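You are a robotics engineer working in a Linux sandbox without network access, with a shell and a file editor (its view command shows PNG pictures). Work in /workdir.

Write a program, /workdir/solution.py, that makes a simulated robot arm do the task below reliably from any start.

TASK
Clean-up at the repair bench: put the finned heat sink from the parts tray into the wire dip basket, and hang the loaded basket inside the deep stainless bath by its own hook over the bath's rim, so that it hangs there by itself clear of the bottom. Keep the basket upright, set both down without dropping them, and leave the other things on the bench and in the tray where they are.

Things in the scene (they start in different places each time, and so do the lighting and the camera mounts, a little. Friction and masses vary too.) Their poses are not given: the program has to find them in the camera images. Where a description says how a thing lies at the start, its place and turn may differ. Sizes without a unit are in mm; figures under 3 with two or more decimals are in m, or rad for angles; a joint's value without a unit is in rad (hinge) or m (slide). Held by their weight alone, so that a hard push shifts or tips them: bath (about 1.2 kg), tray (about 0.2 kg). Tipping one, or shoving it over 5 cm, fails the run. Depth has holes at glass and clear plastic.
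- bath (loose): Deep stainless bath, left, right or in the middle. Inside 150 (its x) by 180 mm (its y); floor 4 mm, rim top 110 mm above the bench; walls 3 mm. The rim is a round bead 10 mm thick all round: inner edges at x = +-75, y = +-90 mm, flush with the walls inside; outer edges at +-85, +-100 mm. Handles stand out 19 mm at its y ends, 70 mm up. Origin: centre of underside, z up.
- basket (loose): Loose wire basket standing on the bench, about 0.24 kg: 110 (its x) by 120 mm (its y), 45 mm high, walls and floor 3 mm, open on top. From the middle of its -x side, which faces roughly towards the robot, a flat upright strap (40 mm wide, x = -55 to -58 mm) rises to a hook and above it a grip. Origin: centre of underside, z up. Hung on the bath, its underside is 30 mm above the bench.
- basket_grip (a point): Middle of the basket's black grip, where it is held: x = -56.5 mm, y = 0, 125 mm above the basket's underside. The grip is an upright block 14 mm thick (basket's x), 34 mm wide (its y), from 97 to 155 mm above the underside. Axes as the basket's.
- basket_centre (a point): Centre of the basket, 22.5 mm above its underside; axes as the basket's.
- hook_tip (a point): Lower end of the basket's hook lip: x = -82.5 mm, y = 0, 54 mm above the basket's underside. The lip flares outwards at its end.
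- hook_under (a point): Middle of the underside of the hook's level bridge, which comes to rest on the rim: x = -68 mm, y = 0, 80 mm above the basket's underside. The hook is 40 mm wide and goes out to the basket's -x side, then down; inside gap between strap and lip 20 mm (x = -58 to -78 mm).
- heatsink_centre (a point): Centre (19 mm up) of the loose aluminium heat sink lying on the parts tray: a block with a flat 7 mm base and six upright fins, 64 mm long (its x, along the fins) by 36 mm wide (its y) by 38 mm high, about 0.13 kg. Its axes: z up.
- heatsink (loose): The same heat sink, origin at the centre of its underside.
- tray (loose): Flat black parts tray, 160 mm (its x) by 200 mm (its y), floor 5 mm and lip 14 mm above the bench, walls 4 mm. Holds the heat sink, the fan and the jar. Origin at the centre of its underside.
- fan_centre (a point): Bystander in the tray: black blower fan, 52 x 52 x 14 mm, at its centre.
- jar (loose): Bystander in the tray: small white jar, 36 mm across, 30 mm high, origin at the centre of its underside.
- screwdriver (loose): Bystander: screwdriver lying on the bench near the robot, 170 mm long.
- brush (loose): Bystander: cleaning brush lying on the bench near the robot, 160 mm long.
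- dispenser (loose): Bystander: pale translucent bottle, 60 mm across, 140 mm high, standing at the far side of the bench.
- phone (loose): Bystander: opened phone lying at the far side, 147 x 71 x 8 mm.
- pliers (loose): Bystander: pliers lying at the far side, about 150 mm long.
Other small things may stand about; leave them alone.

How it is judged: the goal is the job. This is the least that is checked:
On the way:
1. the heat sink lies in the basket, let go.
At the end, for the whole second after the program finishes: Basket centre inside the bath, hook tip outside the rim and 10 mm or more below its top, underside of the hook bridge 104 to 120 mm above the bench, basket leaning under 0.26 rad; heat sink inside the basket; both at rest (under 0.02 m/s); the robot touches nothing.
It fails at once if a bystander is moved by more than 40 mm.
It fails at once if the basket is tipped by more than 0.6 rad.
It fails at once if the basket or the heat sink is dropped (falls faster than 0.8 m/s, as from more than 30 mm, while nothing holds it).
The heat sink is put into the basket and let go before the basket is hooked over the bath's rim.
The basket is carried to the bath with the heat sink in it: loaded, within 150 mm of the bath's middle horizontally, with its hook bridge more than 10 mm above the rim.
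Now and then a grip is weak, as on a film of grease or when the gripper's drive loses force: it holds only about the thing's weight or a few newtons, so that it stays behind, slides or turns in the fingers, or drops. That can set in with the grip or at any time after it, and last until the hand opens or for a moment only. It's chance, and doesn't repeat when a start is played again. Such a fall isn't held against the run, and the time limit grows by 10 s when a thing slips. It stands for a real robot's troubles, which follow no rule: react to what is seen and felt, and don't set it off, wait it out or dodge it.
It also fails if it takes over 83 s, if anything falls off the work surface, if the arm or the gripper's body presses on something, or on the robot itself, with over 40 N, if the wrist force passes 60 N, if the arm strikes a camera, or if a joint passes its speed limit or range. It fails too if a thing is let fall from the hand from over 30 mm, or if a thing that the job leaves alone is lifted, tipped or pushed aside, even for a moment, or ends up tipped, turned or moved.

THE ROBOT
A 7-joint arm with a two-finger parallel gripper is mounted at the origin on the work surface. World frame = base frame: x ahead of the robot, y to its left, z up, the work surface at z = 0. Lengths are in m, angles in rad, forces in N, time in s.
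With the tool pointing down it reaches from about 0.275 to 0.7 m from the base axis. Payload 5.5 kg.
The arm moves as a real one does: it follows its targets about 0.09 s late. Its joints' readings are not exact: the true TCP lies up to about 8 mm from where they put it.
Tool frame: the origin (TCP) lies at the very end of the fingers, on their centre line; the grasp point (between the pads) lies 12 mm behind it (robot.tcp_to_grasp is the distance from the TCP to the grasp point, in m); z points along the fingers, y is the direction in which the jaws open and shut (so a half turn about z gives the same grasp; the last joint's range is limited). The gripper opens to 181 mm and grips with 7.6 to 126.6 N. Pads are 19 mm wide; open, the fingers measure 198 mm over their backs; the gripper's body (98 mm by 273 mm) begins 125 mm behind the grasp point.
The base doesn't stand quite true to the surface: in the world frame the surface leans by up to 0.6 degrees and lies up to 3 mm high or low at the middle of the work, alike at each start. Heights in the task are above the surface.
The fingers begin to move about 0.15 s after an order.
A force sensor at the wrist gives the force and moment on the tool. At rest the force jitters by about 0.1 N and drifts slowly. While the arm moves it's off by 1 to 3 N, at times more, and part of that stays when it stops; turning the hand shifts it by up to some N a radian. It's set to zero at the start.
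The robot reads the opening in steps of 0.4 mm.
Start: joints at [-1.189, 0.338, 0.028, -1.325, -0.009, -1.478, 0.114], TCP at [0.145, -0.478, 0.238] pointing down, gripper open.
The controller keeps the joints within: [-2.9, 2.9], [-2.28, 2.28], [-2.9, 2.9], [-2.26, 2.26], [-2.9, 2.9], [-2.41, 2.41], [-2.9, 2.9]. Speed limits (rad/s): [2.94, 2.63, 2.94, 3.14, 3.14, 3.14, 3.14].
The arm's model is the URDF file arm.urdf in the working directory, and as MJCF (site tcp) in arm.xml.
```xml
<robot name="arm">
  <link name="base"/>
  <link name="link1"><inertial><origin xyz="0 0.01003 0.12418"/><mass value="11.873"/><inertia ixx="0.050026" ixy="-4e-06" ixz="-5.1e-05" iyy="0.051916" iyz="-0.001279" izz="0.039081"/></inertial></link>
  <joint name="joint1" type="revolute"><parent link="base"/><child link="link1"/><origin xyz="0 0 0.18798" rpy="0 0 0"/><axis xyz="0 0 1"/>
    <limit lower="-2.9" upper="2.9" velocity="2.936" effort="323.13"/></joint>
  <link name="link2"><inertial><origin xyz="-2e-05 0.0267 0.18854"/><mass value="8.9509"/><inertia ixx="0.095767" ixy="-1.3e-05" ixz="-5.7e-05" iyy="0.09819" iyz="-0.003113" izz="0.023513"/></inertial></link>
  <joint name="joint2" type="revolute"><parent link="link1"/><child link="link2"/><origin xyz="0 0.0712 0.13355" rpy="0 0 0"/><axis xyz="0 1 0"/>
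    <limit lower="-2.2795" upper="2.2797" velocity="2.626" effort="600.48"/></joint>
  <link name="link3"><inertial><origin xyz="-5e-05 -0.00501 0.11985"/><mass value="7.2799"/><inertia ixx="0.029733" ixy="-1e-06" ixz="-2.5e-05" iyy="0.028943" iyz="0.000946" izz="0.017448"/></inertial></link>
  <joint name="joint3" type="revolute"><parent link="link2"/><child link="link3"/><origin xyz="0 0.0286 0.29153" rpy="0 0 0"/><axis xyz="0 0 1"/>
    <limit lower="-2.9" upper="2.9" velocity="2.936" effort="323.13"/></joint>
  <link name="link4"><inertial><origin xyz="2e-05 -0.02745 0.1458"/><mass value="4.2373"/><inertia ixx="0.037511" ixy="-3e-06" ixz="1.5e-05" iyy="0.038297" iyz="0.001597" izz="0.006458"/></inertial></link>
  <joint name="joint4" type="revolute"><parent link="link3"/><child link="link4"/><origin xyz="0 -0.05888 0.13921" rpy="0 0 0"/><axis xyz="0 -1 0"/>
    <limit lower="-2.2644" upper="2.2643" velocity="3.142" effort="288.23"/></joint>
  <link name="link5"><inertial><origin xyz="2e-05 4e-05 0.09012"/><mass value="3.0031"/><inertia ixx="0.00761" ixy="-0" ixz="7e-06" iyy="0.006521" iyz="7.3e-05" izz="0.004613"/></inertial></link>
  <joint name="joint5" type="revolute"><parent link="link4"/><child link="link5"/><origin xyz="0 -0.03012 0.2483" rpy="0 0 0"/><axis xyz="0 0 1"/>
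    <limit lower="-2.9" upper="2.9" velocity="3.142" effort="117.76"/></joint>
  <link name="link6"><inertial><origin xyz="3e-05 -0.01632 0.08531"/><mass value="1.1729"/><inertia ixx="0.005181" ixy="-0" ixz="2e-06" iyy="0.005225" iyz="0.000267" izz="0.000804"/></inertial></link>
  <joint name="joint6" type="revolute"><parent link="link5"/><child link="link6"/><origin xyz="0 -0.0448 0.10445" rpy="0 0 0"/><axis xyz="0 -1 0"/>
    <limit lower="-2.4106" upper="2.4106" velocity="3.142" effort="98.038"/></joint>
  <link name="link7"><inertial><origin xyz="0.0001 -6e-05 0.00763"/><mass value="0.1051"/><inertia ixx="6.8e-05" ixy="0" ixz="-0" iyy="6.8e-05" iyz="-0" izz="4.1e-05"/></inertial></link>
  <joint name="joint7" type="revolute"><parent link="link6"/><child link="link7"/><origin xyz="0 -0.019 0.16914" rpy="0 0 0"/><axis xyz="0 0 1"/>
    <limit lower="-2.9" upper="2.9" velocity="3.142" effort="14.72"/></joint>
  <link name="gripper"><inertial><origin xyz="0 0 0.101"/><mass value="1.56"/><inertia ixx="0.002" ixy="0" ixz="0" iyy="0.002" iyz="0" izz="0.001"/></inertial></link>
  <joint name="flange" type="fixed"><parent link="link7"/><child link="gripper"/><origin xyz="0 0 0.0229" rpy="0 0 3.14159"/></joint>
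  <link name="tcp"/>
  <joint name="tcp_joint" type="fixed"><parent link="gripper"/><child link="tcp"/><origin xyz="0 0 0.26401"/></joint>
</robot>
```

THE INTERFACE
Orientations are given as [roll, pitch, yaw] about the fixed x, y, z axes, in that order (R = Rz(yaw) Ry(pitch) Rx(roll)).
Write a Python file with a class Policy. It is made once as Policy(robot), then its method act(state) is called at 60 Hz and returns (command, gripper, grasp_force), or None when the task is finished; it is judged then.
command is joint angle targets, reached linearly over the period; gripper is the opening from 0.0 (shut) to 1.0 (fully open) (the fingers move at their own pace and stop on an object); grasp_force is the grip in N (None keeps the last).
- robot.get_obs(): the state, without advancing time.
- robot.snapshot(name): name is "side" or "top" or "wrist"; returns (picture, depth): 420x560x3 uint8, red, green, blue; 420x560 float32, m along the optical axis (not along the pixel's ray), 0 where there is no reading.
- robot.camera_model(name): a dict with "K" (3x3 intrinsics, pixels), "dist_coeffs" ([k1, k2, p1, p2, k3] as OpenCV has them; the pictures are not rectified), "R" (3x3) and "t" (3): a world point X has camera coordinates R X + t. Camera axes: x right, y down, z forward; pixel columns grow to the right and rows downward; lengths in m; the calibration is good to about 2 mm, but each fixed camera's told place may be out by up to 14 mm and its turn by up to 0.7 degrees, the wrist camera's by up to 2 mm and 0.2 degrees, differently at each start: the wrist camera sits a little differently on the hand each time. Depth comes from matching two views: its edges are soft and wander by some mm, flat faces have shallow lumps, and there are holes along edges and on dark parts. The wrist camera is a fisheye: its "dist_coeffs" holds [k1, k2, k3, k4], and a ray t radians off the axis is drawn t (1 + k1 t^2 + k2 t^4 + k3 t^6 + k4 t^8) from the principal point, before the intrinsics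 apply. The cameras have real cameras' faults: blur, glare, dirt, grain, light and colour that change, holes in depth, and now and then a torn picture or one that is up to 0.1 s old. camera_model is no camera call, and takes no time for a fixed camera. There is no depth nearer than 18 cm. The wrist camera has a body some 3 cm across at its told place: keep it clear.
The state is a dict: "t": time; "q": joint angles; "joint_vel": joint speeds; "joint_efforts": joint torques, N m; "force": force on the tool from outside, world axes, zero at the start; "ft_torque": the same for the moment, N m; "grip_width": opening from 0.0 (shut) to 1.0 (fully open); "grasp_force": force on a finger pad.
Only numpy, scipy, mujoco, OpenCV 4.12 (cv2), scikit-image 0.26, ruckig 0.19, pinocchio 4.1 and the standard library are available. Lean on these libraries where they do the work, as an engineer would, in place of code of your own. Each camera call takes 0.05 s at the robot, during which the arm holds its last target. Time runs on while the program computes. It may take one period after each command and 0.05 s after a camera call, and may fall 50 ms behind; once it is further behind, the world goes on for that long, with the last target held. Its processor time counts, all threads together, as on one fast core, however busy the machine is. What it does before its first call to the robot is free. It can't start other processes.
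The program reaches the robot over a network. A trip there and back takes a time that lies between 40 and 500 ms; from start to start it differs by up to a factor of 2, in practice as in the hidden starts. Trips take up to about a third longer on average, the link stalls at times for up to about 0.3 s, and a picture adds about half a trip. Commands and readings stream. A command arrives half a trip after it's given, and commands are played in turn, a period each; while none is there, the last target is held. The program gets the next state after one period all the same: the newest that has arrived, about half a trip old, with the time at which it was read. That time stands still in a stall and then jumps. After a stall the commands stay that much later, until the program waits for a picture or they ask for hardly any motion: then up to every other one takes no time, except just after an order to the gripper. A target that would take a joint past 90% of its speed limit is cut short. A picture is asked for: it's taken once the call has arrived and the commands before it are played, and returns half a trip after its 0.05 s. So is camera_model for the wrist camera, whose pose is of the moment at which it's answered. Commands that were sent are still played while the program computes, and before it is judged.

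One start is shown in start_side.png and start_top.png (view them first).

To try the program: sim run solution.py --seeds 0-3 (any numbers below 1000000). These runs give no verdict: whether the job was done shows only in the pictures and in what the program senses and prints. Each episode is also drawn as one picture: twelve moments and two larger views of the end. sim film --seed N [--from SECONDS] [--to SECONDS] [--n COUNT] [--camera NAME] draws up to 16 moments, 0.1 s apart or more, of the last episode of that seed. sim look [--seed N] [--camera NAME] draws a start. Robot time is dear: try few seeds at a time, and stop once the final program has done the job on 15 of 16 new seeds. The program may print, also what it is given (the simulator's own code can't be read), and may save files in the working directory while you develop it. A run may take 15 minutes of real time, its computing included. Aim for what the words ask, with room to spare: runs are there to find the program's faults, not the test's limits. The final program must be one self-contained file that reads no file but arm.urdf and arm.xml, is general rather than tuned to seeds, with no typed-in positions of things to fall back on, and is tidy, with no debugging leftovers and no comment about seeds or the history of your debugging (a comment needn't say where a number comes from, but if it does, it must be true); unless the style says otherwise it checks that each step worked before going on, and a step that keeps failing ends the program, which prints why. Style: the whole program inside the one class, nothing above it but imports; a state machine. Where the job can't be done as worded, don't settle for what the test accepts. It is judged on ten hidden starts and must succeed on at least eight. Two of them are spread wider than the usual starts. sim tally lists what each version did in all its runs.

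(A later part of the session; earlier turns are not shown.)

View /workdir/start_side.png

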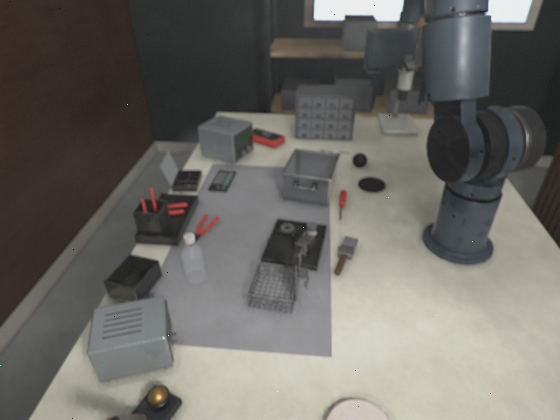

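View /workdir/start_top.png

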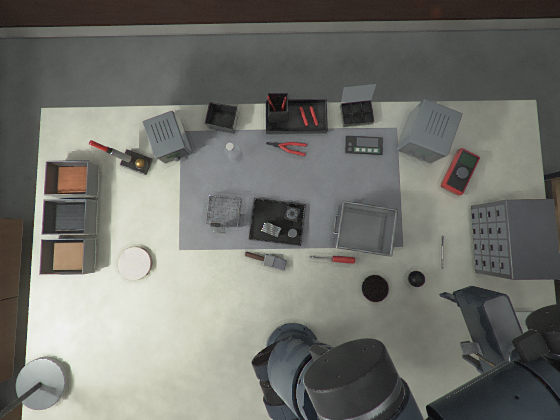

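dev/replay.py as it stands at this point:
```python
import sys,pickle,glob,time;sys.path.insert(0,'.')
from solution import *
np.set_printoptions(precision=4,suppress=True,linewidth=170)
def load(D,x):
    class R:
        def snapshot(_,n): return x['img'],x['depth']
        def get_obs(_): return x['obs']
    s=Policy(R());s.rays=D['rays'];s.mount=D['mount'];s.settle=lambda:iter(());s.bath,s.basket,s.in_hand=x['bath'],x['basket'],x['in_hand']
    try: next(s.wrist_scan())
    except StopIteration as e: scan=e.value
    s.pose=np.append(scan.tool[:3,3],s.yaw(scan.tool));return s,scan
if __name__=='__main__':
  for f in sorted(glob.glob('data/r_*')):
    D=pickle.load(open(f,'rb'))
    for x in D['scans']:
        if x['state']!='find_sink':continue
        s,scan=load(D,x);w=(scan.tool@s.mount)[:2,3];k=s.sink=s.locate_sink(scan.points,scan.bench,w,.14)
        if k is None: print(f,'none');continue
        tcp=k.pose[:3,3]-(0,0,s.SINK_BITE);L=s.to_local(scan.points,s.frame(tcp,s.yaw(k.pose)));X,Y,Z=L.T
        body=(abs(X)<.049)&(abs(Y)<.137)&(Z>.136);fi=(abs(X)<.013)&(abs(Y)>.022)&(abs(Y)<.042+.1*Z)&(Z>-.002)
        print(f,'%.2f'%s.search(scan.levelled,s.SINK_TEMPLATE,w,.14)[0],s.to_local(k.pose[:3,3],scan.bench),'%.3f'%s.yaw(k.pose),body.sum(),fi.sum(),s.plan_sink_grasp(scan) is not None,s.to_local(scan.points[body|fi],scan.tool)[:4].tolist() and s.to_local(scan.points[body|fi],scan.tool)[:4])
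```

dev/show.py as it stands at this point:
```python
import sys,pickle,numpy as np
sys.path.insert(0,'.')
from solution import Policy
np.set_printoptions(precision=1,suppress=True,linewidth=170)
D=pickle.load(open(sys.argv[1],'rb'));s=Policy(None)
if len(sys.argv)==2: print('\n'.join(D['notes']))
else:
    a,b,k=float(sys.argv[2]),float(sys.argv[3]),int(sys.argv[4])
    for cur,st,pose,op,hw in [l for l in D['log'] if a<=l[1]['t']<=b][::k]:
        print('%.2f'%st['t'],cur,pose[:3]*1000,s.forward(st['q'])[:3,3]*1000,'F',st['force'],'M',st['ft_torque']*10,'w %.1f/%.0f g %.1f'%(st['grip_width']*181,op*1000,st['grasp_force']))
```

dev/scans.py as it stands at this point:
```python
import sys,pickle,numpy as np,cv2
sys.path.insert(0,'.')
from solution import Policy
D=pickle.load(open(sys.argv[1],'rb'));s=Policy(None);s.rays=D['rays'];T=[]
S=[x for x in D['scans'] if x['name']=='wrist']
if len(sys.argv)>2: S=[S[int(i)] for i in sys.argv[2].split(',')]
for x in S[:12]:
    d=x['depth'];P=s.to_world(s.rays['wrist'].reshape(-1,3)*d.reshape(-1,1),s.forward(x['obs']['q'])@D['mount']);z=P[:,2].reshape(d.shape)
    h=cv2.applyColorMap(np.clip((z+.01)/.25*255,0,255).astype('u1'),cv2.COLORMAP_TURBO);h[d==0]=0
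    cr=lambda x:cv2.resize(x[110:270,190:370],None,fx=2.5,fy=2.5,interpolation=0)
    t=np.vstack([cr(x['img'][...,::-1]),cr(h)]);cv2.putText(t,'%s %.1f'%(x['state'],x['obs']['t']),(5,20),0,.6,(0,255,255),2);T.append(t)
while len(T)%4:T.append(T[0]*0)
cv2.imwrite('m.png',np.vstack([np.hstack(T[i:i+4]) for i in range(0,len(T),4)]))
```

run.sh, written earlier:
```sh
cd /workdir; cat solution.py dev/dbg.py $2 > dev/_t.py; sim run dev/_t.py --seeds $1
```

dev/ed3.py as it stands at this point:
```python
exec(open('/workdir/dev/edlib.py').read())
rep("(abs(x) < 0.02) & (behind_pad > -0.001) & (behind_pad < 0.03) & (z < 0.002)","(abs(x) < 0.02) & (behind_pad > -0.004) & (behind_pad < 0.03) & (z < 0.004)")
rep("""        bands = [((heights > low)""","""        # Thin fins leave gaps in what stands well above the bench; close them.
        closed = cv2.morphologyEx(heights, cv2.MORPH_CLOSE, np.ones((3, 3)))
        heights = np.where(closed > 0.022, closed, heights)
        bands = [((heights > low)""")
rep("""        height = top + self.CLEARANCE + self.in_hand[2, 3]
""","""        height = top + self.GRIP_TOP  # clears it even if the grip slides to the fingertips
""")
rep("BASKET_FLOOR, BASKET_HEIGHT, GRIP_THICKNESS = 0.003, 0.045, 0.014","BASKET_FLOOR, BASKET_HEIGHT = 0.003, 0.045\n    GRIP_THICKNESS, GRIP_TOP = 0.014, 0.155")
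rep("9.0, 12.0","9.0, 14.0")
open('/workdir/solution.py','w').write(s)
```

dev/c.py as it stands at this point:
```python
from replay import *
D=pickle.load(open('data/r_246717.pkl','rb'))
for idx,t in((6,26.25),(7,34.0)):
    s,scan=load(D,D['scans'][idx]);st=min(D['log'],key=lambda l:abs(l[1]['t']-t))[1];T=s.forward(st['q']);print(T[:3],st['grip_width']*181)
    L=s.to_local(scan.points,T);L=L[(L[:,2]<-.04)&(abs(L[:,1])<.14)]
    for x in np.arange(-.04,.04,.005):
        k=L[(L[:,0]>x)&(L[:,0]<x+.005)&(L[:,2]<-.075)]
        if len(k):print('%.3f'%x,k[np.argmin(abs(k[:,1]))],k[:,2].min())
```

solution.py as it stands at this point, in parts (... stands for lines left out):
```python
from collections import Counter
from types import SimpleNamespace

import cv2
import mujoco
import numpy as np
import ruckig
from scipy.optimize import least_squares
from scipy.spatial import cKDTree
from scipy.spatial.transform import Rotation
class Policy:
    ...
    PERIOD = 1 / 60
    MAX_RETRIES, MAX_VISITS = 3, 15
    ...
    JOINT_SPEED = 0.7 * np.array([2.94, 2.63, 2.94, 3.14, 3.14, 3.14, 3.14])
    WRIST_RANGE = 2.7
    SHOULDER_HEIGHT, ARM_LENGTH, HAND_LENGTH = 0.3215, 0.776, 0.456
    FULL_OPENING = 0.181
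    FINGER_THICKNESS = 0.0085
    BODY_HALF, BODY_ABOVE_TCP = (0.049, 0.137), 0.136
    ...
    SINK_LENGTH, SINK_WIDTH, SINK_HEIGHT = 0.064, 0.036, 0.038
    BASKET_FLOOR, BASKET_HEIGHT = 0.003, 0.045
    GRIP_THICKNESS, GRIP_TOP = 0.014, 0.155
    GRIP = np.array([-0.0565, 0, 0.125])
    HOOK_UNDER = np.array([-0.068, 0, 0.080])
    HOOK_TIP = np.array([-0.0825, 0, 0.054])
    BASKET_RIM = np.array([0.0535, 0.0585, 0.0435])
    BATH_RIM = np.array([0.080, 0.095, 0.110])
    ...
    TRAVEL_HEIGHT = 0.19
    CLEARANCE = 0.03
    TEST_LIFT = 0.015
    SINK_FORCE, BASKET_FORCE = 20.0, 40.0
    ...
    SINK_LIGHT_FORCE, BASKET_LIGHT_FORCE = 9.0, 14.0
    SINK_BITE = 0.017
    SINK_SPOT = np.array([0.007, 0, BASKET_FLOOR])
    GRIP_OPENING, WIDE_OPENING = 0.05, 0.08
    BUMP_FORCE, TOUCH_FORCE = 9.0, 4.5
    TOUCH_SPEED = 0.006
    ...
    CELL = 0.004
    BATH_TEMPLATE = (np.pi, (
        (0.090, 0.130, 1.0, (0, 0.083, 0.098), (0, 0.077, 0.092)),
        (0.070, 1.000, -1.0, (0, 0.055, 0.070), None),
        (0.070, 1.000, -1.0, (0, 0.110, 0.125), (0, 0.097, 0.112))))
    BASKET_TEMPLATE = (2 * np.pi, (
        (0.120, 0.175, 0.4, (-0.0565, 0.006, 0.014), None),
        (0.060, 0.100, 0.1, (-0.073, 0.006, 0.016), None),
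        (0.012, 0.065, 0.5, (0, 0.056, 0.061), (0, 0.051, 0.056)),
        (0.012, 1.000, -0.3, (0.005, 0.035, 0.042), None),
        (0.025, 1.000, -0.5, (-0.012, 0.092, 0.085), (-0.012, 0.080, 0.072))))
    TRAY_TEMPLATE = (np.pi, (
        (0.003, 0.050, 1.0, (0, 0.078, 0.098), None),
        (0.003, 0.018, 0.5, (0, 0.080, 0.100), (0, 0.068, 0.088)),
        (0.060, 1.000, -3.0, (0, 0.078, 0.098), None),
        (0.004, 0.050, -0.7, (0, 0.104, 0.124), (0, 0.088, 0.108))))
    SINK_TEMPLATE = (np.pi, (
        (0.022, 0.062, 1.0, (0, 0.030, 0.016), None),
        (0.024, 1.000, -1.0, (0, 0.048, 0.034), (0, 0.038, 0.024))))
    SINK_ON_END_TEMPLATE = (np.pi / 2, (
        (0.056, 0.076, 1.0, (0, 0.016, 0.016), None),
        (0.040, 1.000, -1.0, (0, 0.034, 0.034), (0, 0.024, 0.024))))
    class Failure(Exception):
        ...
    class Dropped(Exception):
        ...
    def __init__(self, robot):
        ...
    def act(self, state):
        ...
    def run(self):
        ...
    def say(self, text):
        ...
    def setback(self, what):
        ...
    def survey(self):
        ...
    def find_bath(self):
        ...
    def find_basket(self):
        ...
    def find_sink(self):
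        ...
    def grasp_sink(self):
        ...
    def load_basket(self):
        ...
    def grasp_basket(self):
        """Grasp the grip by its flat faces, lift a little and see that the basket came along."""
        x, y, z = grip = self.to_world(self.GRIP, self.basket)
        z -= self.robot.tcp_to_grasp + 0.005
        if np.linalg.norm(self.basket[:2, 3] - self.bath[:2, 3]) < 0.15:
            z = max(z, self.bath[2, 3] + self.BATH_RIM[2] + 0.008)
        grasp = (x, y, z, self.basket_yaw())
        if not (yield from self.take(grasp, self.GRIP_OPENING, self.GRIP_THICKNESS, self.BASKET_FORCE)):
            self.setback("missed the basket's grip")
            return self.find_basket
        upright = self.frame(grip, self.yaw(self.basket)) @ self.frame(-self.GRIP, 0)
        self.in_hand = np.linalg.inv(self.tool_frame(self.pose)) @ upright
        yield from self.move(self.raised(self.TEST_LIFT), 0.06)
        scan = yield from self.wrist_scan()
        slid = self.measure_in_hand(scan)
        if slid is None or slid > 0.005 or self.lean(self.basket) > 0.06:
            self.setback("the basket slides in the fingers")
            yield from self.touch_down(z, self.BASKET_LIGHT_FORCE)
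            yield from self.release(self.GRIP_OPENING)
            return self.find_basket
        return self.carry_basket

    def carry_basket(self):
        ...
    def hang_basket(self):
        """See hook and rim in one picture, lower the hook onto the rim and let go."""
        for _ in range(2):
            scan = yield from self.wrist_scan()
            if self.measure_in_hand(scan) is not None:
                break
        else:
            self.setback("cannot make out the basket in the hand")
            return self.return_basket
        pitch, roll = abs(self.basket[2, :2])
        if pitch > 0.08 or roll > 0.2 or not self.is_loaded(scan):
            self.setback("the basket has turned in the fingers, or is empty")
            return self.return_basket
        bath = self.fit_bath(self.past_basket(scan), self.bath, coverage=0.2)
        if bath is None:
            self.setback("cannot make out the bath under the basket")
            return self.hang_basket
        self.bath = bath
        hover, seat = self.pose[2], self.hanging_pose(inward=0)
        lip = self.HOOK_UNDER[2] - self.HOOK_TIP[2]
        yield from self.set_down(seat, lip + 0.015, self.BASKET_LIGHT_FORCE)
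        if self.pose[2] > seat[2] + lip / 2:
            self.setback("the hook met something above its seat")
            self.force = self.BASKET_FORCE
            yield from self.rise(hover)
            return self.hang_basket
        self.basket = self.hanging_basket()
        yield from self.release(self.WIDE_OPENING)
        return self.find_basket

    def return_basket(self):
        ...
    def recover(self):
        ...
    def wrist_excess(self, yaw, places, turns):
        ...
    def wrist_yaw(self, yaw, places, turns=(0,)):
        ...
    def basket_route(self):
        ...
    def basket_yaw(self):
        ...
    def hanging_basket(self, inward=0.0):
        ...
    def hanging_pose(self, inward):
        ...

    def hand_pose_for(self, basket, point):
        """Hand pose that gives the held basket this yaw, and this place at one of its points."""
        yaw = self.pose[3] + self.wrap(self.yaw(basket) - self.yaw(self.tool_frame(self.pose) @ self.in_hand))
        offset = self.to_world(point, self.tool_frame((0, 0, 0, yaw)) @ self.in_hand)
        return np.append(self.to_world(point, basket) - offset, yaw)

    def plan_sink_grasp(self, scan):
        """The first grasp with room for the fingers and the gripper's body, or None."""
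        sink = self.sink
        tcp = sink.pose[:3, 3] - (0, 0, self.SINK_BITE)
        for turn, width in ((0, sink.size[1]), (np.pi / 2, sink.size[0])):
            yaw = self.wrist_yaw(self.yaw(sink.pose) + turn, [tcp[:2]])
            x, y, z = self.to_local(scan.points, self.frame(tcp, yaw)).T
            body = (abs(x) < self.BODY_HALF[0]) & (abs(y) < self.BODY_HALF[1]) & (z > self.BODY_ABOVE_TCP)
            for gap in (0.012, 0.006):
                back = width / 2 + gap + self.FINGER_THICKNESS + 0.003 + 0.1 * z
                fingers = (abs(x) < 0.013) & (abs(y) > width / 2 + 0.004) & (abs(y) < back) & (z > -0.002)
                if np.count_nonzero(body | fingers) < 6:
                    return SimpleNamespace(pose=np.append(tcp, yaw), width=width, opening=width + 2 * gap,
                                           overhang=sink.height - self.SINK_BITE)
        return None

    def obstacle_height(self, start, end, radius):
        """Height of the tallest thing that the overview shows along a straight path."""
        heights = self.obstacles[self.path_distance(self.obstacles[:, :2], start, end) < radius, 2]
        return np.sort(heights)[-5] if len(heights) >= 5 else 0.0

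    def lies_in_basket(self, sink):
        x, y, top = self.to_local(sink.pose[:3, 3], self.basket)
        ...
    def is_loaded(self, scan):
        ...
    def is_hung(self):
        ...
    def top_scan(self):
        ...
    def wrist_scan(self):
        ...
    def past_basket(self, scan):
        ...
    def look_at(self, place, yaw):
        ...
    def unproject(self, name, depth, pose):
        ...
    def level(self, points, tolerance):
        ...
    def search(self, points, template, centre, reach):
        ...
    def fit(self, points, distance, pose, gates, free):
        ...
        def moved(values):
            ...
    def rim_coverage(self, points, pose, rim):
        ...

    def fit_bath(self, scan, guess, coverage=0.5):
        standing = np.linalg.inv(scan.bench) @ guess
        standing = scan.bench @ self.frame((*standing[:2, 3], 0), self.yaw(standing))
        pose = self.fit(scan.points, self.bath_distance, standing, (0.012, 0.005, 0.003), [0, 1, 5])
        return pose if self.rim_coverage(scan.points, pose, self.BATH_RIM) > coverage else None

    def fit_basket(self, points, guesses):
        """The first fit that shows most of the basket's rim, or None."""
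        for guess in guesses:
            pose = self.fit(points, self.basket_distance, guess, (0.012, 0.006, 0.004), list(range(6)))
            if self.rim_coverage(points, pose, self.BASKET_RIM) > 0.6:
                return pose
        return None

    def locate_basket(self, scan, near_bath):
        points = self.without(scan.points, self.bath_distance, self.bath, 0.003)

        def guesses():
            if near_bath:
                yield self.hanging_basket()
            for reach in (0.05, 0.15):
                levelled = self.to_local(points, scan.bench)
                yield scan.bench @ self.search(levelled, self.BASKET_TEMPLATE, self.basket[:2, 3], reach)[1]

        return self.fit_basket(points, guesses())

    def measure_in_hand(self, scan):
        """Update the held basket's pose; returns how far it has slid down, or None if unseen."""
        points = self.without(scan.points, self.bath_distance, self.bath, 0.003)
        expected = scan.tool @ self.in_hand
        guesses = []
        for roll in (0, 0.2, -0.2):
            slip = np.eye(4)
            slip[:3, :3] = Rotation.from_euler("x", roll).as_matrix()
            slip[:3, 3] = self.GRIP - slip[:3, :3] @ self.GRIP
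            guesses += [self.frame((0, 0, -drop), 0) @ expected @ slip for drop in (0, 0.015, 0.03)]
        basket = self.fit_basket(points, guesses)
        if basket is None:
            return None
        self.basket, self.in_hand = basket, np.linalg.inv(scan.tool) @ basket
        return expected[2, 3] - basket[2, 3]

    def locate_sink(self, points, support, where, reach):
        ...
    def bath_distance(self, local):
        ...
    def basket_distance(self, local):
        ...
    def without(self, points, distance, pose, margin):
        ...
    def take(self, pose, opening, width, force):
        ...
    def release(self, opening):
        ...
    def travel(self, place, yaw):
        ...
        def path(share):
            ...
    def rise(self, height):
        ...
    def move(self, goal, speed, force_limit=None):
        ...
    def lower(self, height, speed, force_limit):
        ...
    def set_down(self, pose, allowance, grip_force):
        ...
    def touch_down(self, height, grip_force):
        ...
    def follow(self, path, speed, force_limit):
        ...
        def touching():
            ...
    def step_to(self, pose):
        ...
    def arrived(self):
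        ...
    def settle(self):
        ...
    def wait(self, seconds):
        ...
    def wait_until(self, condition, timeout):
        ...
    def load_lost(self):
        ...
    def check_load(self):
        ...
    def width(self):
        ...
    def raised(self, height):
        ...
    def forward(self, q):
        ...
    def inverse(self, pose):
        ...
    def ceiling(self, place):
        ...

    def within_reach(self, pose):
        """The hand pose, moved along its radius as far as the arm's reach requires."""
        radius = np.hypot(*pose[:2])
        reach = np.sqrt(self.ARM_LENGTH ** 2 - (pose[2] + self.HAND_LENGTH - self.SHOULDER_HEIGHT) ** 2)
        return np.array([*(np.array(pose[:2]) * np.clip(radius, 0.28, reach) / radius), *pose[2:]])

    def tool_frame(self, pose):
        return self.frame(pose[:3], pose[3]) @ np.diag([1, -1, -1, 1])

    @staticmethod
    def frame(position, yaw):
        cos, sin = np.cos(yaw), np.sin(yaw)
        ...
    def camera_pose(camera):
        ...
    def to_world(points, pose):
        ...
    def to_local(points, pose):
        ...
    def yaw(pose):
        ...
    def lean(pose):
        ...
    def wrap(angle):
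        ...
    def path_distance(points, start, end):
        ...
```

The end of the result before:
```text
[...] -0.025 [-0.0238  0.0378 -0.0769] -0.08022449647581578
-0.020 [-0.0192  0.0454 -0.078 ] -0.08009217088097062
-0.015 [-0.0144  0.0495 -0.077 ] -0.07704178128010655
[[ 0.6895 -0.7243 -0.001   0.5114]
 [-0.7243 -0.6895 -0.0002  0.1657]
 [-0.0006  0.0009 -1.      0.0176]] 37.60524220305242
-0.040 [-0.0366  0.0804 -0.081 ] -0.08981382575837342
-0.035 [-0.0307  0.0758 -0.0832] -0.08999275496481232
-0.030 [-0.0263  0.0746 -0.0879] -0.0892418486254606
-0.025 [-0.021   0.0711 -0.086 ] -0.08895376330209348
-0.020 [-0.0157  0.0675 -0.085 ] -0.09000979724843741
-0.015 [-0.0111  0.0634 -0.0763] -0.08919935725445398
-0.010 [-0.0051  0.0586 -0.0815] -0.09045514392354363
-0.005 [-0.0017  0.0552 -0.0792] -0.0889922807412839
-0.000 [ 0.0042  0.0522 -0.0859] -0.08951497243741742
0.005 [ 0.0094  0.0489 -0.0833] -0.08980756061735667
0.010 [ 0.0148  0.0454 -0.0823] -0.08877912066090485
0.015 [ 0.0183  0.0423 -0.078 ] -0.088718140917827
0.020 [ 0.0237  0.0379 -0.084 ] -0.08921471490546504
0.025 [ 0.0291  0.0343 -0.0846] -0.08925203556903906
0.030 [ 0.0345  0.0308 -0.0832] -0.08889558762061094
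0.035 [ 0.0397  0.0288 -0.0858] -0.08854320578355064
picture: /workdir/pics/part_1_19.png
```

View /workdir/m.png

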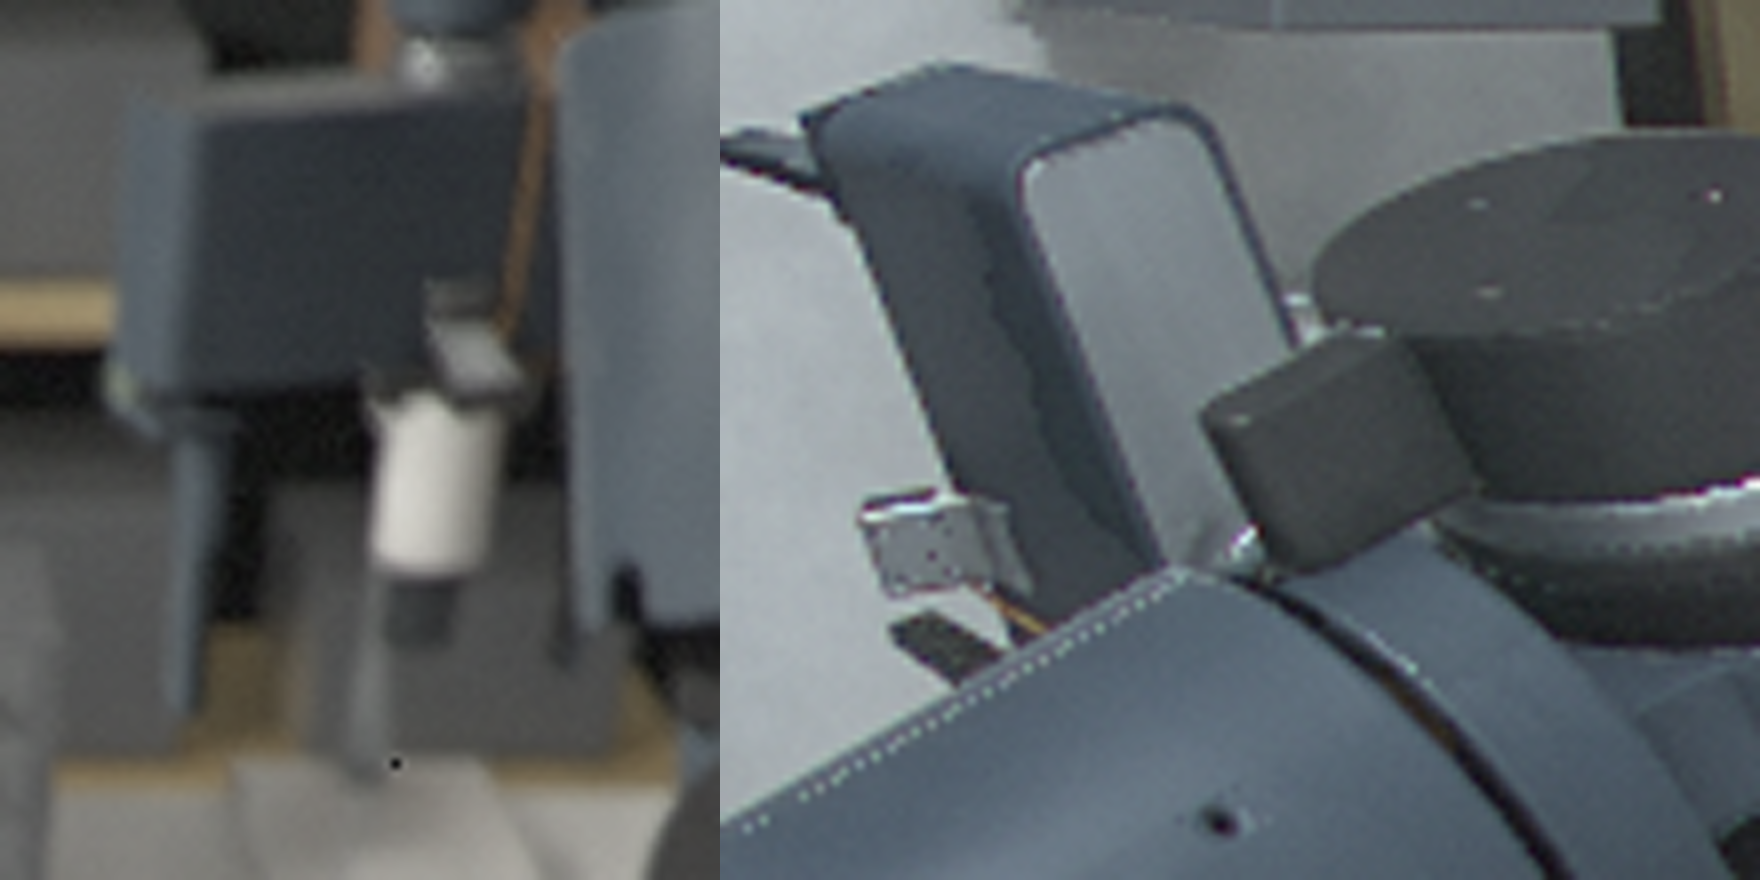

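```bash
cd /workdir; cat > dev/ed5.py <<'E'
exec(open('/workdir/dev/edlib.py').read())
rep("""            for gap in (0.012, 0.006):
                back = width / 2 + gap + self.FINGER_THICKNESS + 0.003 + 0.1 * z
                fingers = (abs(x) < 0.013) & (abs(y) > width / 2 + 0.004) & (abs(y) < back) & (z > -0.002)
""","""            taper = 0.08 * z  # the fingers grow wider and thicker towards the hand
            beside = (abs(x) < 0.014 + taper) & (abs(y) > width / 2 + 0.004) & (z > -0.002)
            for gap in (0.012, 0.008, 0.005):
                fingers = beside & (abs(y) < width / 2 + gap + self.FINGER_THICKNESS + 0.003 + taper)
""")
open('/workdir/solution.py','w').write(s)
E
python dev/ed5.py; python - <<'E'
import sys;sys.path.insert(0,'dev')
from replay import *
D=pickle.load(open('data/r_246717.pkl','rb'))
for i in (5,6,7):
    s,scan=load(D,D['scans'][i]);w=(scan.tool@s.mount)[:2,3];P=s.without(scan.points,s.bath_distance,s.bath,.006);s.sink=s.locate_sink(P,scan.bench,w,.14);print(s.plan_sink_grasp(scan))
E
for x in "21 c" "22 d" "23 e" "24 c"; do set -- $x; bash dev/run.sh $1 dev/inj_$2.py | grep -v -e printed: -e ' run$'; done
```

```text
None
None
namespace(pose=array([ 0.5117,  0.1655,  0.0181, -0.8158]), width=0.036, opening=0.046, overhang=0.020999999999999998)
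seed 21: ran (71.56 s, 4.14 s of it while the program computed)
  peaks (forces smoothed over 0.04 s; joint_speed as a share of its limit): {'wrist_N': 17.14, 'joint_speed': 0.49}
    [ 31.3 s] the load fell from the fingers
    [ 38.1 s] the basket slides in the fingers
    [ 49.1 s] the basket slides in the fingers
    [ 58.8 s] the basket slides in the fingers
    [ 69.7 s] giving up: again and again, the basket slides in the fingers
    survey@0.0 find_bath@0.0 find_basket@2.7 find_sink@6.0 grasp_sink@8.5 load_basket@13.7 find_basket@20.1 grasp_basket@23.5 carry_basket@28.3 recover@31.3 find_basket@31.7 grasp_basket@32.9 find_basket@42.1 grasp_basket@44.3 find_basket@52.0 grasp_basket@54.0 find_basket@62.9 grasp_basket@64.9 data/r_010904.pkl
seed 21 drawn, picture: /workdir/pics/film_58_21.png
seed 22: ran (56.86 s, 2.02 s of it while the program computed)
  peaks (forces smoothed over 0.04 s; joint_speed as a share of its limit): {'wrist_N': 31.86, 'joint_speed': 0.5}
    [ 35.3 s] the load fell from the fingers
    final: tip [-67.5   1.4  57.3] bridge [-52.9   1.1  83.2] lean 0.004 bath moved [-1.8 -0.4]
    final: tip [-92.7   2.   85.4] bridge [-74.4   1.9 108.9] lean 0.153 bath moved [-2.3 -0.7]
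    [ 55.3 s] done: the loaded basket hangs on the rim
    survey@0.0 find_bath@0.0 find_basket@3.0 find_sink@5.9 grasp_sink@9.0 load_basket@14.4 find_basket@21.6 grasp_basket@25.2 carry_basket@30.2 hang_basket@33.9 recover@35.3 find_basket@35.8 grasp_basket@39.2 carry_basket@44.3 hang_basket@45.9 find_basket@53.3 data/r_192691.pkl
seed 22 drawn, picture: /workdir/pics/film_59_22.png
seed 23: ran (47.29 s, 1.57 s of it while the program computed)
  peaks (forces smoothed over 0.04 s; joint_speed as a share of its limit): {'wrist_N': 25.9, 'joint_speed': 0.51}
    [ 36.2 s] the hook met something above its seat
    final: tip [-92.5   1.3  85.6] bridge [-74.3   1.1 109.2] lean 0.149 bath moved [-1.1  0.7]
    [ 45.7 s] done: the loaded basket hangs on the rim
    survey@0.0 find_bath@0.0 find_basket@4.0 find_sink@6.4 grasp_sink@8.6 load_basket@13.8 find_basket@21.3 grasp_basket@24.9 carry_basket@30.2 hang_basket@32.8 hang_basket@37.1 find_basket@43.8 data/r_173870.pkl
seed 23 drawn, picture: /workdir/pics/film_60_23.png
seed 24: ran (52.74 s, 1.94 s of it while the program computed)
  peaks (forces smoothed over 0.04 s; joint_speed as a share of its limit): {'wrist_N': 20.05, 'joint_speed': 0.63}
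    [ 32.8 s] the load fell from the fingers
    final: tip [-69.   21.5  56.9] bridge [-54.6  19.5  82.9] lean 0.002 bath moved [-4.5  1.9]
    final: tip [-92.8  -0.7  85.4] bridge [-74.6  -0.6 109. ] lean 0.147 bath moved [-7.1  1. ]
    [ 51.2 s] done: the loaded basket hangs on the rim
    survey@0.0 find_bath@0.0 find_basket@4.2 find_sink@6.7 grasp_sink@8.7 load_basket@14.1 find_basket@21.1 grasp_basket@24.8 carry_basket@29.9 hang_basket@32.3 recover@32.8 find_basket@33.2 grasp_basket@34.5 carry_basket@39.9 hang_basket@41.5 find_basket@48.7 data/r_201849.pkl
seed 24 drawn, picture: /workdir/pics/film_61_24.png
```

```bash
cd /workdir; python dev/show.py data/r_010904.pkl | sed -n 18,60p | cut -c1-150; python dev/show.py data/r_010904.pkl 35.5 42 15; python dev/scans.py data/r_010904.pkl 6,7,8,9
```

View /workdir/m.png

```text
26.7 lower 0.06 False 0.0
28.3 cover basket 0.75 [636.738 307.356   9.628] -0.264 0.009
28.3 inhand -1.1128676813444704e-06 grip [ -0.188   0.868 -16.846] hook [ -0.486 -10.908  28.082] 0.009
32.9 search 5 0.606 [0.549 0.055] -0.242
32.9 cover basket 0.938 [548.85  48.18   5.78] -0.264 0.142
32.9 search 2 1.0 [ 0.    -0.008] 0.529
36.5 lower 0.06 False 0.0
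38.1 cover basket 0.312 [547.931  54.788  18.488] -0.233 0.139
38.1 cover basket 0.25 [559.822  79.451   4.523] -0.233 0.136
38.1 cover basket 0.396 [554.829  60.139 -17.827] -0.27 0.058
38.1 cover basket 0.396 [554.432  83.423  14.691] -0.202 0.072
38.1 cover basket 0.292 [561.817  93.138   6.061] -0.28 0.253
38.1 cover basket 0.312 [558.786  79.89  -14.186] -0.304 0.14
38.1 cover basket 0.583 [545.672  46.436  19.938] -0.247 0.148
38.1 cover basket 0.458 [549.634  45.711   5.735] -0.278 0.133
38.1 cover basket 0.521 [545.114  38.171 -13.208] -0.295 0.315
38.1 inhand None grip [ -0.   -0.  -16.5] hook [ -0.  -11.5  28.5] 0.142
41.3 lower 0.006 True 2.609
44.3 search 5 0.567 [0.545 0.052] -0.342
44.3 cover basket 0.917 [547.746  46.939   6.368] -0.252 0.143
44.3 search 2 1.0 [0.    0.004] 0.529
47.5 lower 0.06 False 0.0
49.1 cover basket 0.583 [544.256  46.179  19.489] -0.245 0.141
49.1 cover basket 0.271 [553.211  68.352   2.674] -0.254 0.052
49.1 cover basket 0.417 [551.6    61.096 -17.382] -0.296 0.034
49.1 cover basket 0.333 [553.458  86.208  15.016] -0.185 0.053
49.1 cover basket 0.312 [560.017  94.955   7.578] -0.237 0.263
49.1 cover basket 0.375 [557.404  77.955 -14.736] -0.285 0.129
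49.1 cover basket 0.583 [544.251  46.171  19.486] -0.245 0.141
49.1 cover basket 0.417 [5.49808e+02 4.58370e+01 3.96000e-01] -0.241 0.145
49.1 cover basket 0.583 [548.658  35.662 -17.169] -0.234 0.209
49.1 inhand None grip [  0.   -0.  -16.5] hook [  0.  -11.5  28.5] 0.143
51.2 lower 0.006 True 9.492
54.0 search 5 0.569 [0.544 0.055] -0.242
54.0 cover basket 0.938 [545.891  47.167   6.075] -0.227 0.14
54.0 search 2 1.0 [0.004 0.024] 0.329
57.2 lower 0.06 False 0.0
58.8 cover basket 0.562 [543.069  46.19   19.591] -0.211 0.142
58.8 cover basket 0.292 [556.2    85.056   5.809] -0.209 0.177
58.8 cover basket 0.333 [550.718  58.083 -18.719] -0.22 0.041
58.8 cover basket 0.354 [546.424  60.453  17.055] -0.168 0.054
58.8 cover basket 0.292 [559.056  96.936   7.769] -0.208 0.27
58.8 cover basket 0.312 [555.208  84.268 -12.805] -0.303 0.184
35.52 grasp_basket [495.2  80.6 152. ] [495.9  81.3 165.9] F [-2.3 -0.8  1. ] M [ 0.2 -0.4 -0.3] w 49.9/50 g 0.0
35.76 grasp_basket [495.2  80.6 137. ] [495.   80.6 150.6] F [-2.7 -0.5  0. ] M [ 0.2 -0.5 -0.4] w 49.9/50 g 0.0
36.01 grasp_basket [495.2  80.6 122. ] [495.2  80.7 135.8] F [-2.9 -1.4 -0.6] M [ 0.1 -0.4 -0.5] w 49.9/50 g 0.0
36.26 grasp_basket [495.2  80.6 111.6] [495.2  80.7 120.8] F [-2.6 -1.7  0.5] M [ 0.1 -0.3 -0.3] w 49.9/50 g 0.0
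36.51 grasp_basket [495.2  80.6 111.3] [494.7  80.5 111. ] F [-2.7 -1.2 -0.1] M [ 0.  -0.4 -0.4] w 49.9/0 g 0.0
36.76 grasp_basket [495.2  80.6 111.3] [495.   80.6 110.9] F [-2.6 -0.7  0.7] M [ 0.1 -0.3 -0.4] w 49.9/0 g 0.0
37.02 grasp_basket [495.2  80.6 111.3] [495.2  80.7 110.9] F [-3.9  0.4 16.2] M [-4.8 -6.9  0.1] w 14.1/0 g 39.9
37.27 grasp_basket [495.2  80.6 113.3] [495.2  80.6 110.9] F [-4.1 -0.5 15.6] M [-4.7 -7.3  0.3] w 14.1/0 g 39.9
37.52 grasp_basket [495.2  80.6 124.5] [494.7  80.5 111. ] F [ 1.2 -0.4 10.4] M [ -2.  -21.4   1.6] w 14.1/0 g 40.0
37.77 grasp_basket [495.2  80.6 126.3] [492.7  80.  121.2] F [-2.9 -0.5 -2.9] M [ 1.6  0.7 -0.4] w 13.8/0 g 39.8
38.61 grasp_basket [495.2  80.6 126.1] [495.1  80.6 126. ] F [ 0.5 -2.5 -3.5] M [-3.2 -9.3 -0. ] w 13.8/0 g 13.8
38.84 grasp_basket [495.2  80.6 124.8] [495.1  80.7 126.4] F [-2.4 -0.3 -4. ] M [ 3.   1.6 -0. ] w 13.8/0 g 14.0
39.08 grasp_basket [495.2  80.6 123.3] [495.1  80.7 126.4] F [-3.  -1.3 -3.6] M [ 0.6  1.9 -0.3] w 13.8/0 g 14.0
39.34 grasp_basket [495.2  80.6 121.8] [498.2  81.5 126.4] F [-2.8 -0.8 -3.8] M [ 0.7  1.3 -0.3] w 13.8/0 g 14.0
39.61 grasp_basket [495.2  80.6 120.3] [496.   80.9 123.1] F [-2.5 -1.1 -3.7] M [ 1.   1.3 -0.4] w 13.8/0 g 14.0
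39.86 grasp_basket [495.2  80.6 118.8] [495.3  80.7 120.5] F [-2.4 -0.8 -3.5] M [ 0.9  1.3 -0.4] w 13.8/0 g 14.0
40.11 grasp_basket [495.2  80.6 117.3] [495.3  80.4 118.9] F [-2.6 -1.4 -3.7] M [ 0.6  1.4 -0.4] w 13.8/0 g 14.0
40.36 grasp_basket [495.2  80.6 115.8] [495.3  80.3 117.4] F [-2.7 -1.4 -3.6] M [ 0.8  1.4 -0.2] w 13.8/0 g 14.0
40.61 grasp_basket [495.2  80.6 114.3] [495.3  80.3 115.9] F [-2.7 -1.  -3.6] M [ 0.9  1.3 -0.4] w 13.8/0 g 14.0
40.86 grasp_basket [495.2  80.6 112.8] [495.3  80.3 114.4] F [-2.7 -1.  -3.2] M [ 1.1  1.5 -0.3] w 13.8/0 g 14.0
41.10 grasp_basket [495.2  80.6 111.8] [495.5  80.4 113.1] F [-3.2  0.2  2. ] M [1.6 0.4 0.1] w 13.8/0 g 14.0
41.34 grasp_basket [495.2  80.6 113.9] [495.4  80.4 112. ] F [-4.   0.5  3.3] M [ 2.9 -0.3  0.4] w 14.1/18 g 14.1
41.61 grasp_basket [495.2  80.6 113.9] [494.5  80.1 111.9] F [-3.3 -0.1 -1.1] M [ 1.4  1.5 -0.2] w 14.5/35 g 0.4
41.85 grasp_basket [495.2  80.6 113.9] [493.4  79.4 112. ] F [-2.8 -1.5 -0.1] M [ 0.2 -0.5 -0.4] w 29.4/50 g 0.0
```

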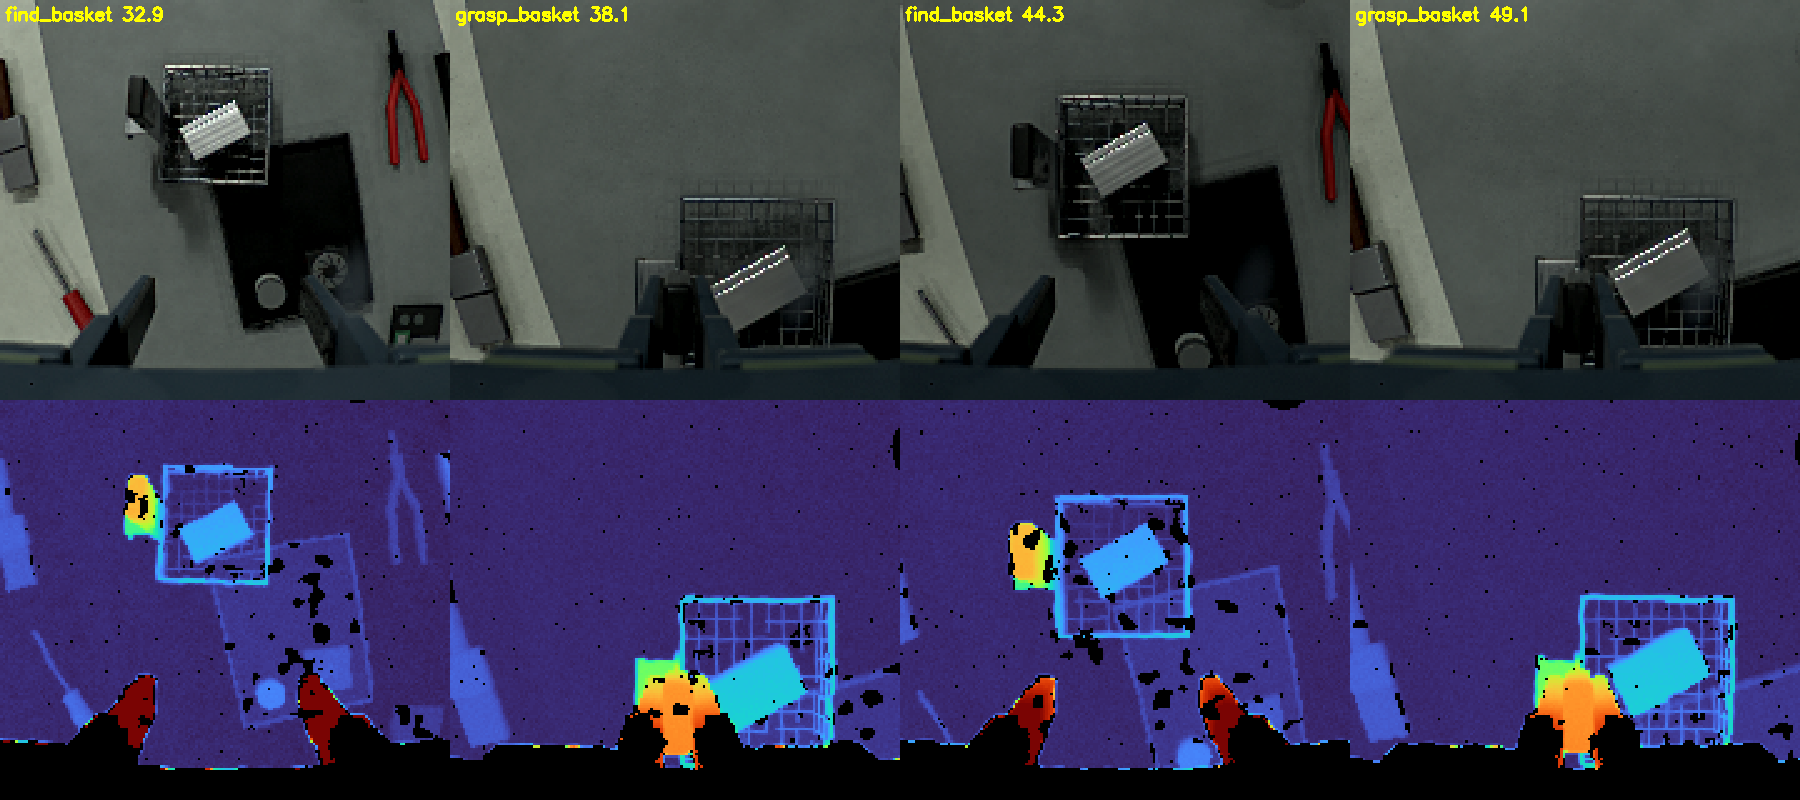

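```bash
cd /workdir; cat > dev/ed6.py <<'E'
exec(open('/workdir/dev/edlib.py').read())
rep("from types import","from itertools import product\nfrom types import")
rep("""        upright = self.frame(grip, self.yaw(self.basket)) @ self.frame(-self.GRIP, 0)
        self.in_hand = np.linalg.inv(self.tool_frame(self.pose)) @ upright
""","""        # The jaws square up the basket's pitch but leave its roll as it was.
        squared = self.frame(grip, self.yaw(self.basket)) @ self.frame(-self.GRIP, 0)
        self.in_hand = np.linalg.inv(self.tool_frame(self.pose)) @ self.rolled(squared, np.arcsin(self.basket[2, 1]))
""")
rep("if slid is None or slid > 0.005 or self.lean(self.basket) > 0.06:","if slid is None or slid > 0.006:")
method('fit_basket','''
    def fit_basket(self, points, guesses):
        """The fit that shows most of the basket's rim, or None; stops at a clearly good one."""
        best, best_coverage = None, 0.5
        for guess in guesses:
            pose = self.fit(points, self.basket_distance, guess, (0.012, 0.006, 0.004), list(range(6)))
            coverage = self.rim_coverage(points, pose, self.BASKET_RIM)
            if coverage > best_coverage:
                best, best_coverage = pose, coverage
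            if coverage > 0.7:
                break
        return best
''')
method('measure_in_hand','''
    def measure_in_hand(self, scan):
        """Update the held basket's pose; returns how far it has shifted in the hand, or None if unseen."""
        points = self.without(scan.points, self.bath_distance, self.bath, 0.003)
        expected = scan.tool @ self.in_hand
        basket = self.fit_basket(points, (self.frame((0, 0, -drop), 0) @ self.rolled(expected, roll)
                                          for roll, drop in product((0, 0.2, -0.2), (0, 0.015, 0.03))))
        if basket is None:
            return None
        self.basket, self.in_hand = basket, np.linalg.inv(scan.tool) @ basket
        return np.linalg.norm(basket[:3, 3] - expected[:3, 3])
''')
rep("""    def tool_frame(self""",'''    def rolled(self, basket, angle):
        """A basket pose turned about the jaws' axis through the grip."""
        turn = np.eye(4)
        turn[:3, :3] = Rotation.from_euler("x", angle).as_matrix()
        return basket @ self.frame(self.GRIP, 0) @ turn @ self.frame(-self.GRIP, 0)

    def tool_frame(self''')
method('plan_sink_grasp','''
    def plan_sink_grasp(self, scan):
        """The first grasp with room for the fingers and the gripper's body, or None."""
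        sink = self.sink
        ways = ((0, sink.size[1]), (np.pi / 2, sink.size[0]))
        for gap, shift, (turn, width) in product((0.012, 0.008, 0.005), (0, 0.008, -0.008), ways):
            yaw = self.wrist_yaw(self.yaw(sink.pose) + turn, [sink.pose[:2, 3]])
            hand = self.frame(sink.pose[:3, 3], yaw) @ self.frame((shift, 0, -self.SINK_BITE), 0)
            x, y, z = self.to_local(scan.points, hand).T
            body = (abs(x) < self.BODY_HALF[0]) & (abs(y) < self.BODY_HALF[1]) & (z > self.BODY_ABOVE_TCP)
            taper = 0.08 * z  # the fingers grow wider and thicker towards the hand
            back = width / 2 + gap + self.FINGER_THICKNESS + 0.003 + taper
            fingers = (abs(x) < 0.014 + taper) & (abs(y) > width / 2 + 0.004) & (abs(y) < back) & (z > -0.002)
            if np.count_nonzero(body | fingers) < 6:
                return SimpleNamespace(pose=np.append(hand[:3, 3], yaw), width=width, opening=width + 2 * gap,
                                       overhang=sink.height - self.SINK_BITE)
        return None
''')
open('/workdir/solution.py','w').write(s)
E
python dev/ed6.py; python - <<'E'
import sys;sys.path.insert(0,'dev')
from replay import *
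D=pickle.load(open('data/r_246717.pkl','rb'))
for i in (5,6,7):
    s,scan=load(D,D['scans'][i]);w=(scan.tool@s.mount)[:2,3];P=s.without(scan.points,s.bath_distance,s.bath,.006);s.sink=s.locate_sink(P,scan.bench,w,.14);print(s.plan_sink_grasp(scan))
E
python dev/replay.py | cut -c1-80 | head -50
for x in "21 c" "25 c" "26 a" "27 a"; do set -- $x; bash dev/run.sh $1 dev/inj_$2.py | grep -v -e printed: -e ' run$'; done
```

```text
None
namespace(pose=array([0.518 , 0.1711, 0.0183, 0.745 ]), width=0.064, opening=0.088, overhang=0.020999999999999998)
namespace(pose=array([0.5117, 0.1655, 0.0181, 0.755 ]), width=0.064, opening=0.088, overhang=0.020999999999999998)
data/r_010904.pkl 1.00 [ 0.5866 -0.0572  0.04  ] 0.074 0 0 True []
data/r_047244.pkl 1.00 [0.5432 0.0065 0.0397] -1.041 0 0 True []
data/r_047244.pkl 0.89 [ 0.5096 -0.1825  0.0405] 0.309 0 20 True [[0.0762 0.0242
 [0.0763 0.0255 0.1516]
 [0.0741 0.0233 0.1492]
 [0.0742 0.0253 0.1479]]
data/r_086478.pkl 1.00 [0.457  0.4143 0.0405] 0.359 0 0 True []
data/r_117156.pkl 1.00 [0.4876 0.2112 0.0399] -0.831 0 0 True []
data/r_147337.pkl 0.99 [0.456  0.4108 0.0397] -0.241 0 0 True []
data/r_150263.pkl 1.00 [0.521  0.2767 0.0384] -0.216 0 0 True []
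data/r_173870.pkl 1.00 [ 0.4325 -0.2387  0.0397] 1.379 0 0 True []
data/r_189202.pkl 1.00 [0.5068 0.1443 0.0395] 1.029 0 0 True []
data/r_189202.pkl 1.00 [0.5072 0.1435 0.04  ] 1.039 0 0 True []
data/r_192691.pkl 0.99 [0.5785 0.074  0.0394] -0.616 0 0 True []
data/r_197857.pkl 1.00 [0.4435 0.4419 0.0403] 0.994 0 0 True []
data/r_201051.pkl 1.00 [0.5241 0.3022 0.0397] -0.566 0 0 True []
data/r_201849.pkl 1.00 [ 0.598  -0.1687  0.0395] 0.534 0 0 True []
data/r_206219.pkl 1.00 [ 0.5362 -0.0728  0.0393] -0.666 0 0 True []
data/r_210794.pkl 1.00 [0.6079 0.1042 0.0397] -0.101 0 0 True []
data/r_213854.pkl 1.00 [0.4012 0.1259 0.0396] 0.179 0 0 True []
data/r_214176.pkl 1.00 [ 0.4261 -0.0384  0.0397] -0.796 0 0 True []
data/r_222410.pkl 1.00 [0.4716 0.317  0.0392] 0.829 0 0 True []
data/r_222410.pkl 1.00 [0.4679 0.3185 0.0399] 0.829 0 0 True []
data/r_240217.pkl 1.00 [ 0.612  -0.2785  0.0399] 0.529 0 0 True []
data/r_246717.pkl 1.00 [0.5453 0.3452 0.0409] -0.361 0 0 True []
data/r_246717.pkl 0.89 [0.5118 0.1657 0.0387] -0.921 0 50 False [[0.0408 0.0273 
 [0.0407 0.0295 0.1434]
 [0.0402 0.032  0.1486]
 [0.0403 0.0341 0.1479]]
data/r_246717.pkl 0.92 [0.512  0.1654 0.039 ] -0.816 0 77 True [[0.0771 0.0441 0
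 [0.0771 0.0461 0.0858]
 [0.0747 0.0397 0.1252]
 [0.0751 0.0383 0.0954]]
data/r_246717.pkl 0.96 [0.5116 0.1653 0.0391] -0.816 0 33 True [[0.0713 0.0468 0
 [0.0698 0.047  0.0912]
 [0.07   0.0479 0.0847]
 [0.0701 0.0498 0.0854]]
data/r_264739.pkl 1.00 [0.6186 0.2087 0.0396] 0.379 0 0 True []
data/r_264739.pkl 1.00 [0.6188 0.2092 0.0394] 0.374 0 0 True []
data/r_276092.pkl 1.00 [ 0.5571 -0.1735  0.0393] -0.996 0 0 True []
data/r_283740.pkl 1.00 [0.5916 0.3934 0.0403] 0.459 0 0 True []
data/r_947968.pkl 1.00 [0.5837 0.0913 0.0401] -0.466 0 0 True []
data/r_964162.pkl 1.00 [ 0.678  -0.0475  0.0391] 0.164 0 0 True []
seed 21: ran (51.87 s, 2.46 s of it while the program computed)
  peaks (forces smoothed over 0.04 s; joint_speed as a share of its limit): {'wrist_N': 15.87, 'joint_speed': 0.49}
    [ 32.0 s] the load fell from the fingers
    final: tip [-92.1  -1.9  88.1] bridge [-73.9   1.7 111.4] lean 0.207 bath moved [0.5 1.6]
    [ 50.3 s] done: the loaded basket hangs on the rim
    survey@0.0 find_bath@0.0 find_basket@2.7 find_sink@5.9 grasp_sink@8.4 load_basket@13.6 find_basket@20.8 grasp_basket@24.2 carry_basket@29.1 recover@32.0 find_basket@32.5 grasp_basket@33.6 carry_basket@38.8 hang_basket@42.3 find_basket@48.5 data/r_010904.pkl
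seed 21 drawn, picture: /workdir/pics/film_62_21.png
seed 25: ran (34.6 s, 1.34 s of it while the program computed)
  peaks (forces smoothed over 0.04 s; joint_speed as a share of its limit): {'wrist_N': 16.54, 'joint_speed': 0.65}
    [ 31.5 s] the load fell from the fingers
    final: tip [-92.8  -8.2  85.7] bridge [-74.4  -8.4 109.1] lean 0.156 bath moved [ 0.2 -3. ]
    [ 33.1 s] done: the loaded basket hangs on the rim
    survey@0.0 find_bath@0.0 find_basket@2.8 find_sink@5.4 grasp_sink@7.7 load_basket@12.9 find_basket@19.8 grasp_basket@23.3 carry_basket@28.8 hang_basket@31.2 recover@31.5 find_basket@31.9 data/r_993368.pkl
seed 25 drawn, picture: /workdir/pics/film_63_25.png
seed 26: ran (53.38 s, 1.52 s of it while the program computed)
  peaks (forces smoothed over 0.04 s; joint_speed as a share of its limit): {'wrist_N': 29.16, 'joint_speed': 0.5}
    [ 15.8 s] the load fell from the fingers
    final: tip [-92.8   2.   85.2] bridge [-74.6   1.7 108.7] lean 0.149 bath moved [ 1.6 -0.1]
    [ 51.8 s] done: the loaded basket hangs on the rim
    survey@0.0 find_bath@0.0 find_basket@3.0 find_sink@5.8 grasp_sink@8.3 load_basket@13.4 recover@15.8 find_sink@16.2 find_sink@18.5 grasp_sink@20.4 load_basket@25.5 find_basket@32.1 grasp_basket@35.6 carry_basket@40.6 hang_basket@43.1 find_basket@49.8 data/r_157219.pkl
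seed 26 drawn, picture: /workdir/pics/film_64_26.png
seed 27: ran (59.7 s, 1.82 s of it while the program computed)
  peaks (forces smoothed over 0.04 s; joint_speed as a share of its limit): {'wrist_N': 25.93, 'joint_speed': 0.51}
    [ 16.7 s] the load fell from the fingers
    final: tip [-92.7   0.6  85. ] bridge [-74.5   0.5 108.6] lean 0.147 bath moved [1.2 3.5]
    [ 58.1 s] done: the loaded basket hangs on the rim
    survey@0.0 find_bath@0.0 find_basket@4.3 find_sink@6.9 grasp_sink@9.1 load_basket@14.4 recover@16.7 find_basket@17.1 find_sink@20.5 find_sink@23.1 grasp_sink@24.9 load_basket@30.4 find_basket@37.5 grasp_basket@41.3 carry_basket@46.6 hang_basket@49.0 find_basket@56.0 data/r_104213.pkl
seed 27 drawn, picture: /workdir/pics/film_65_27.png
```

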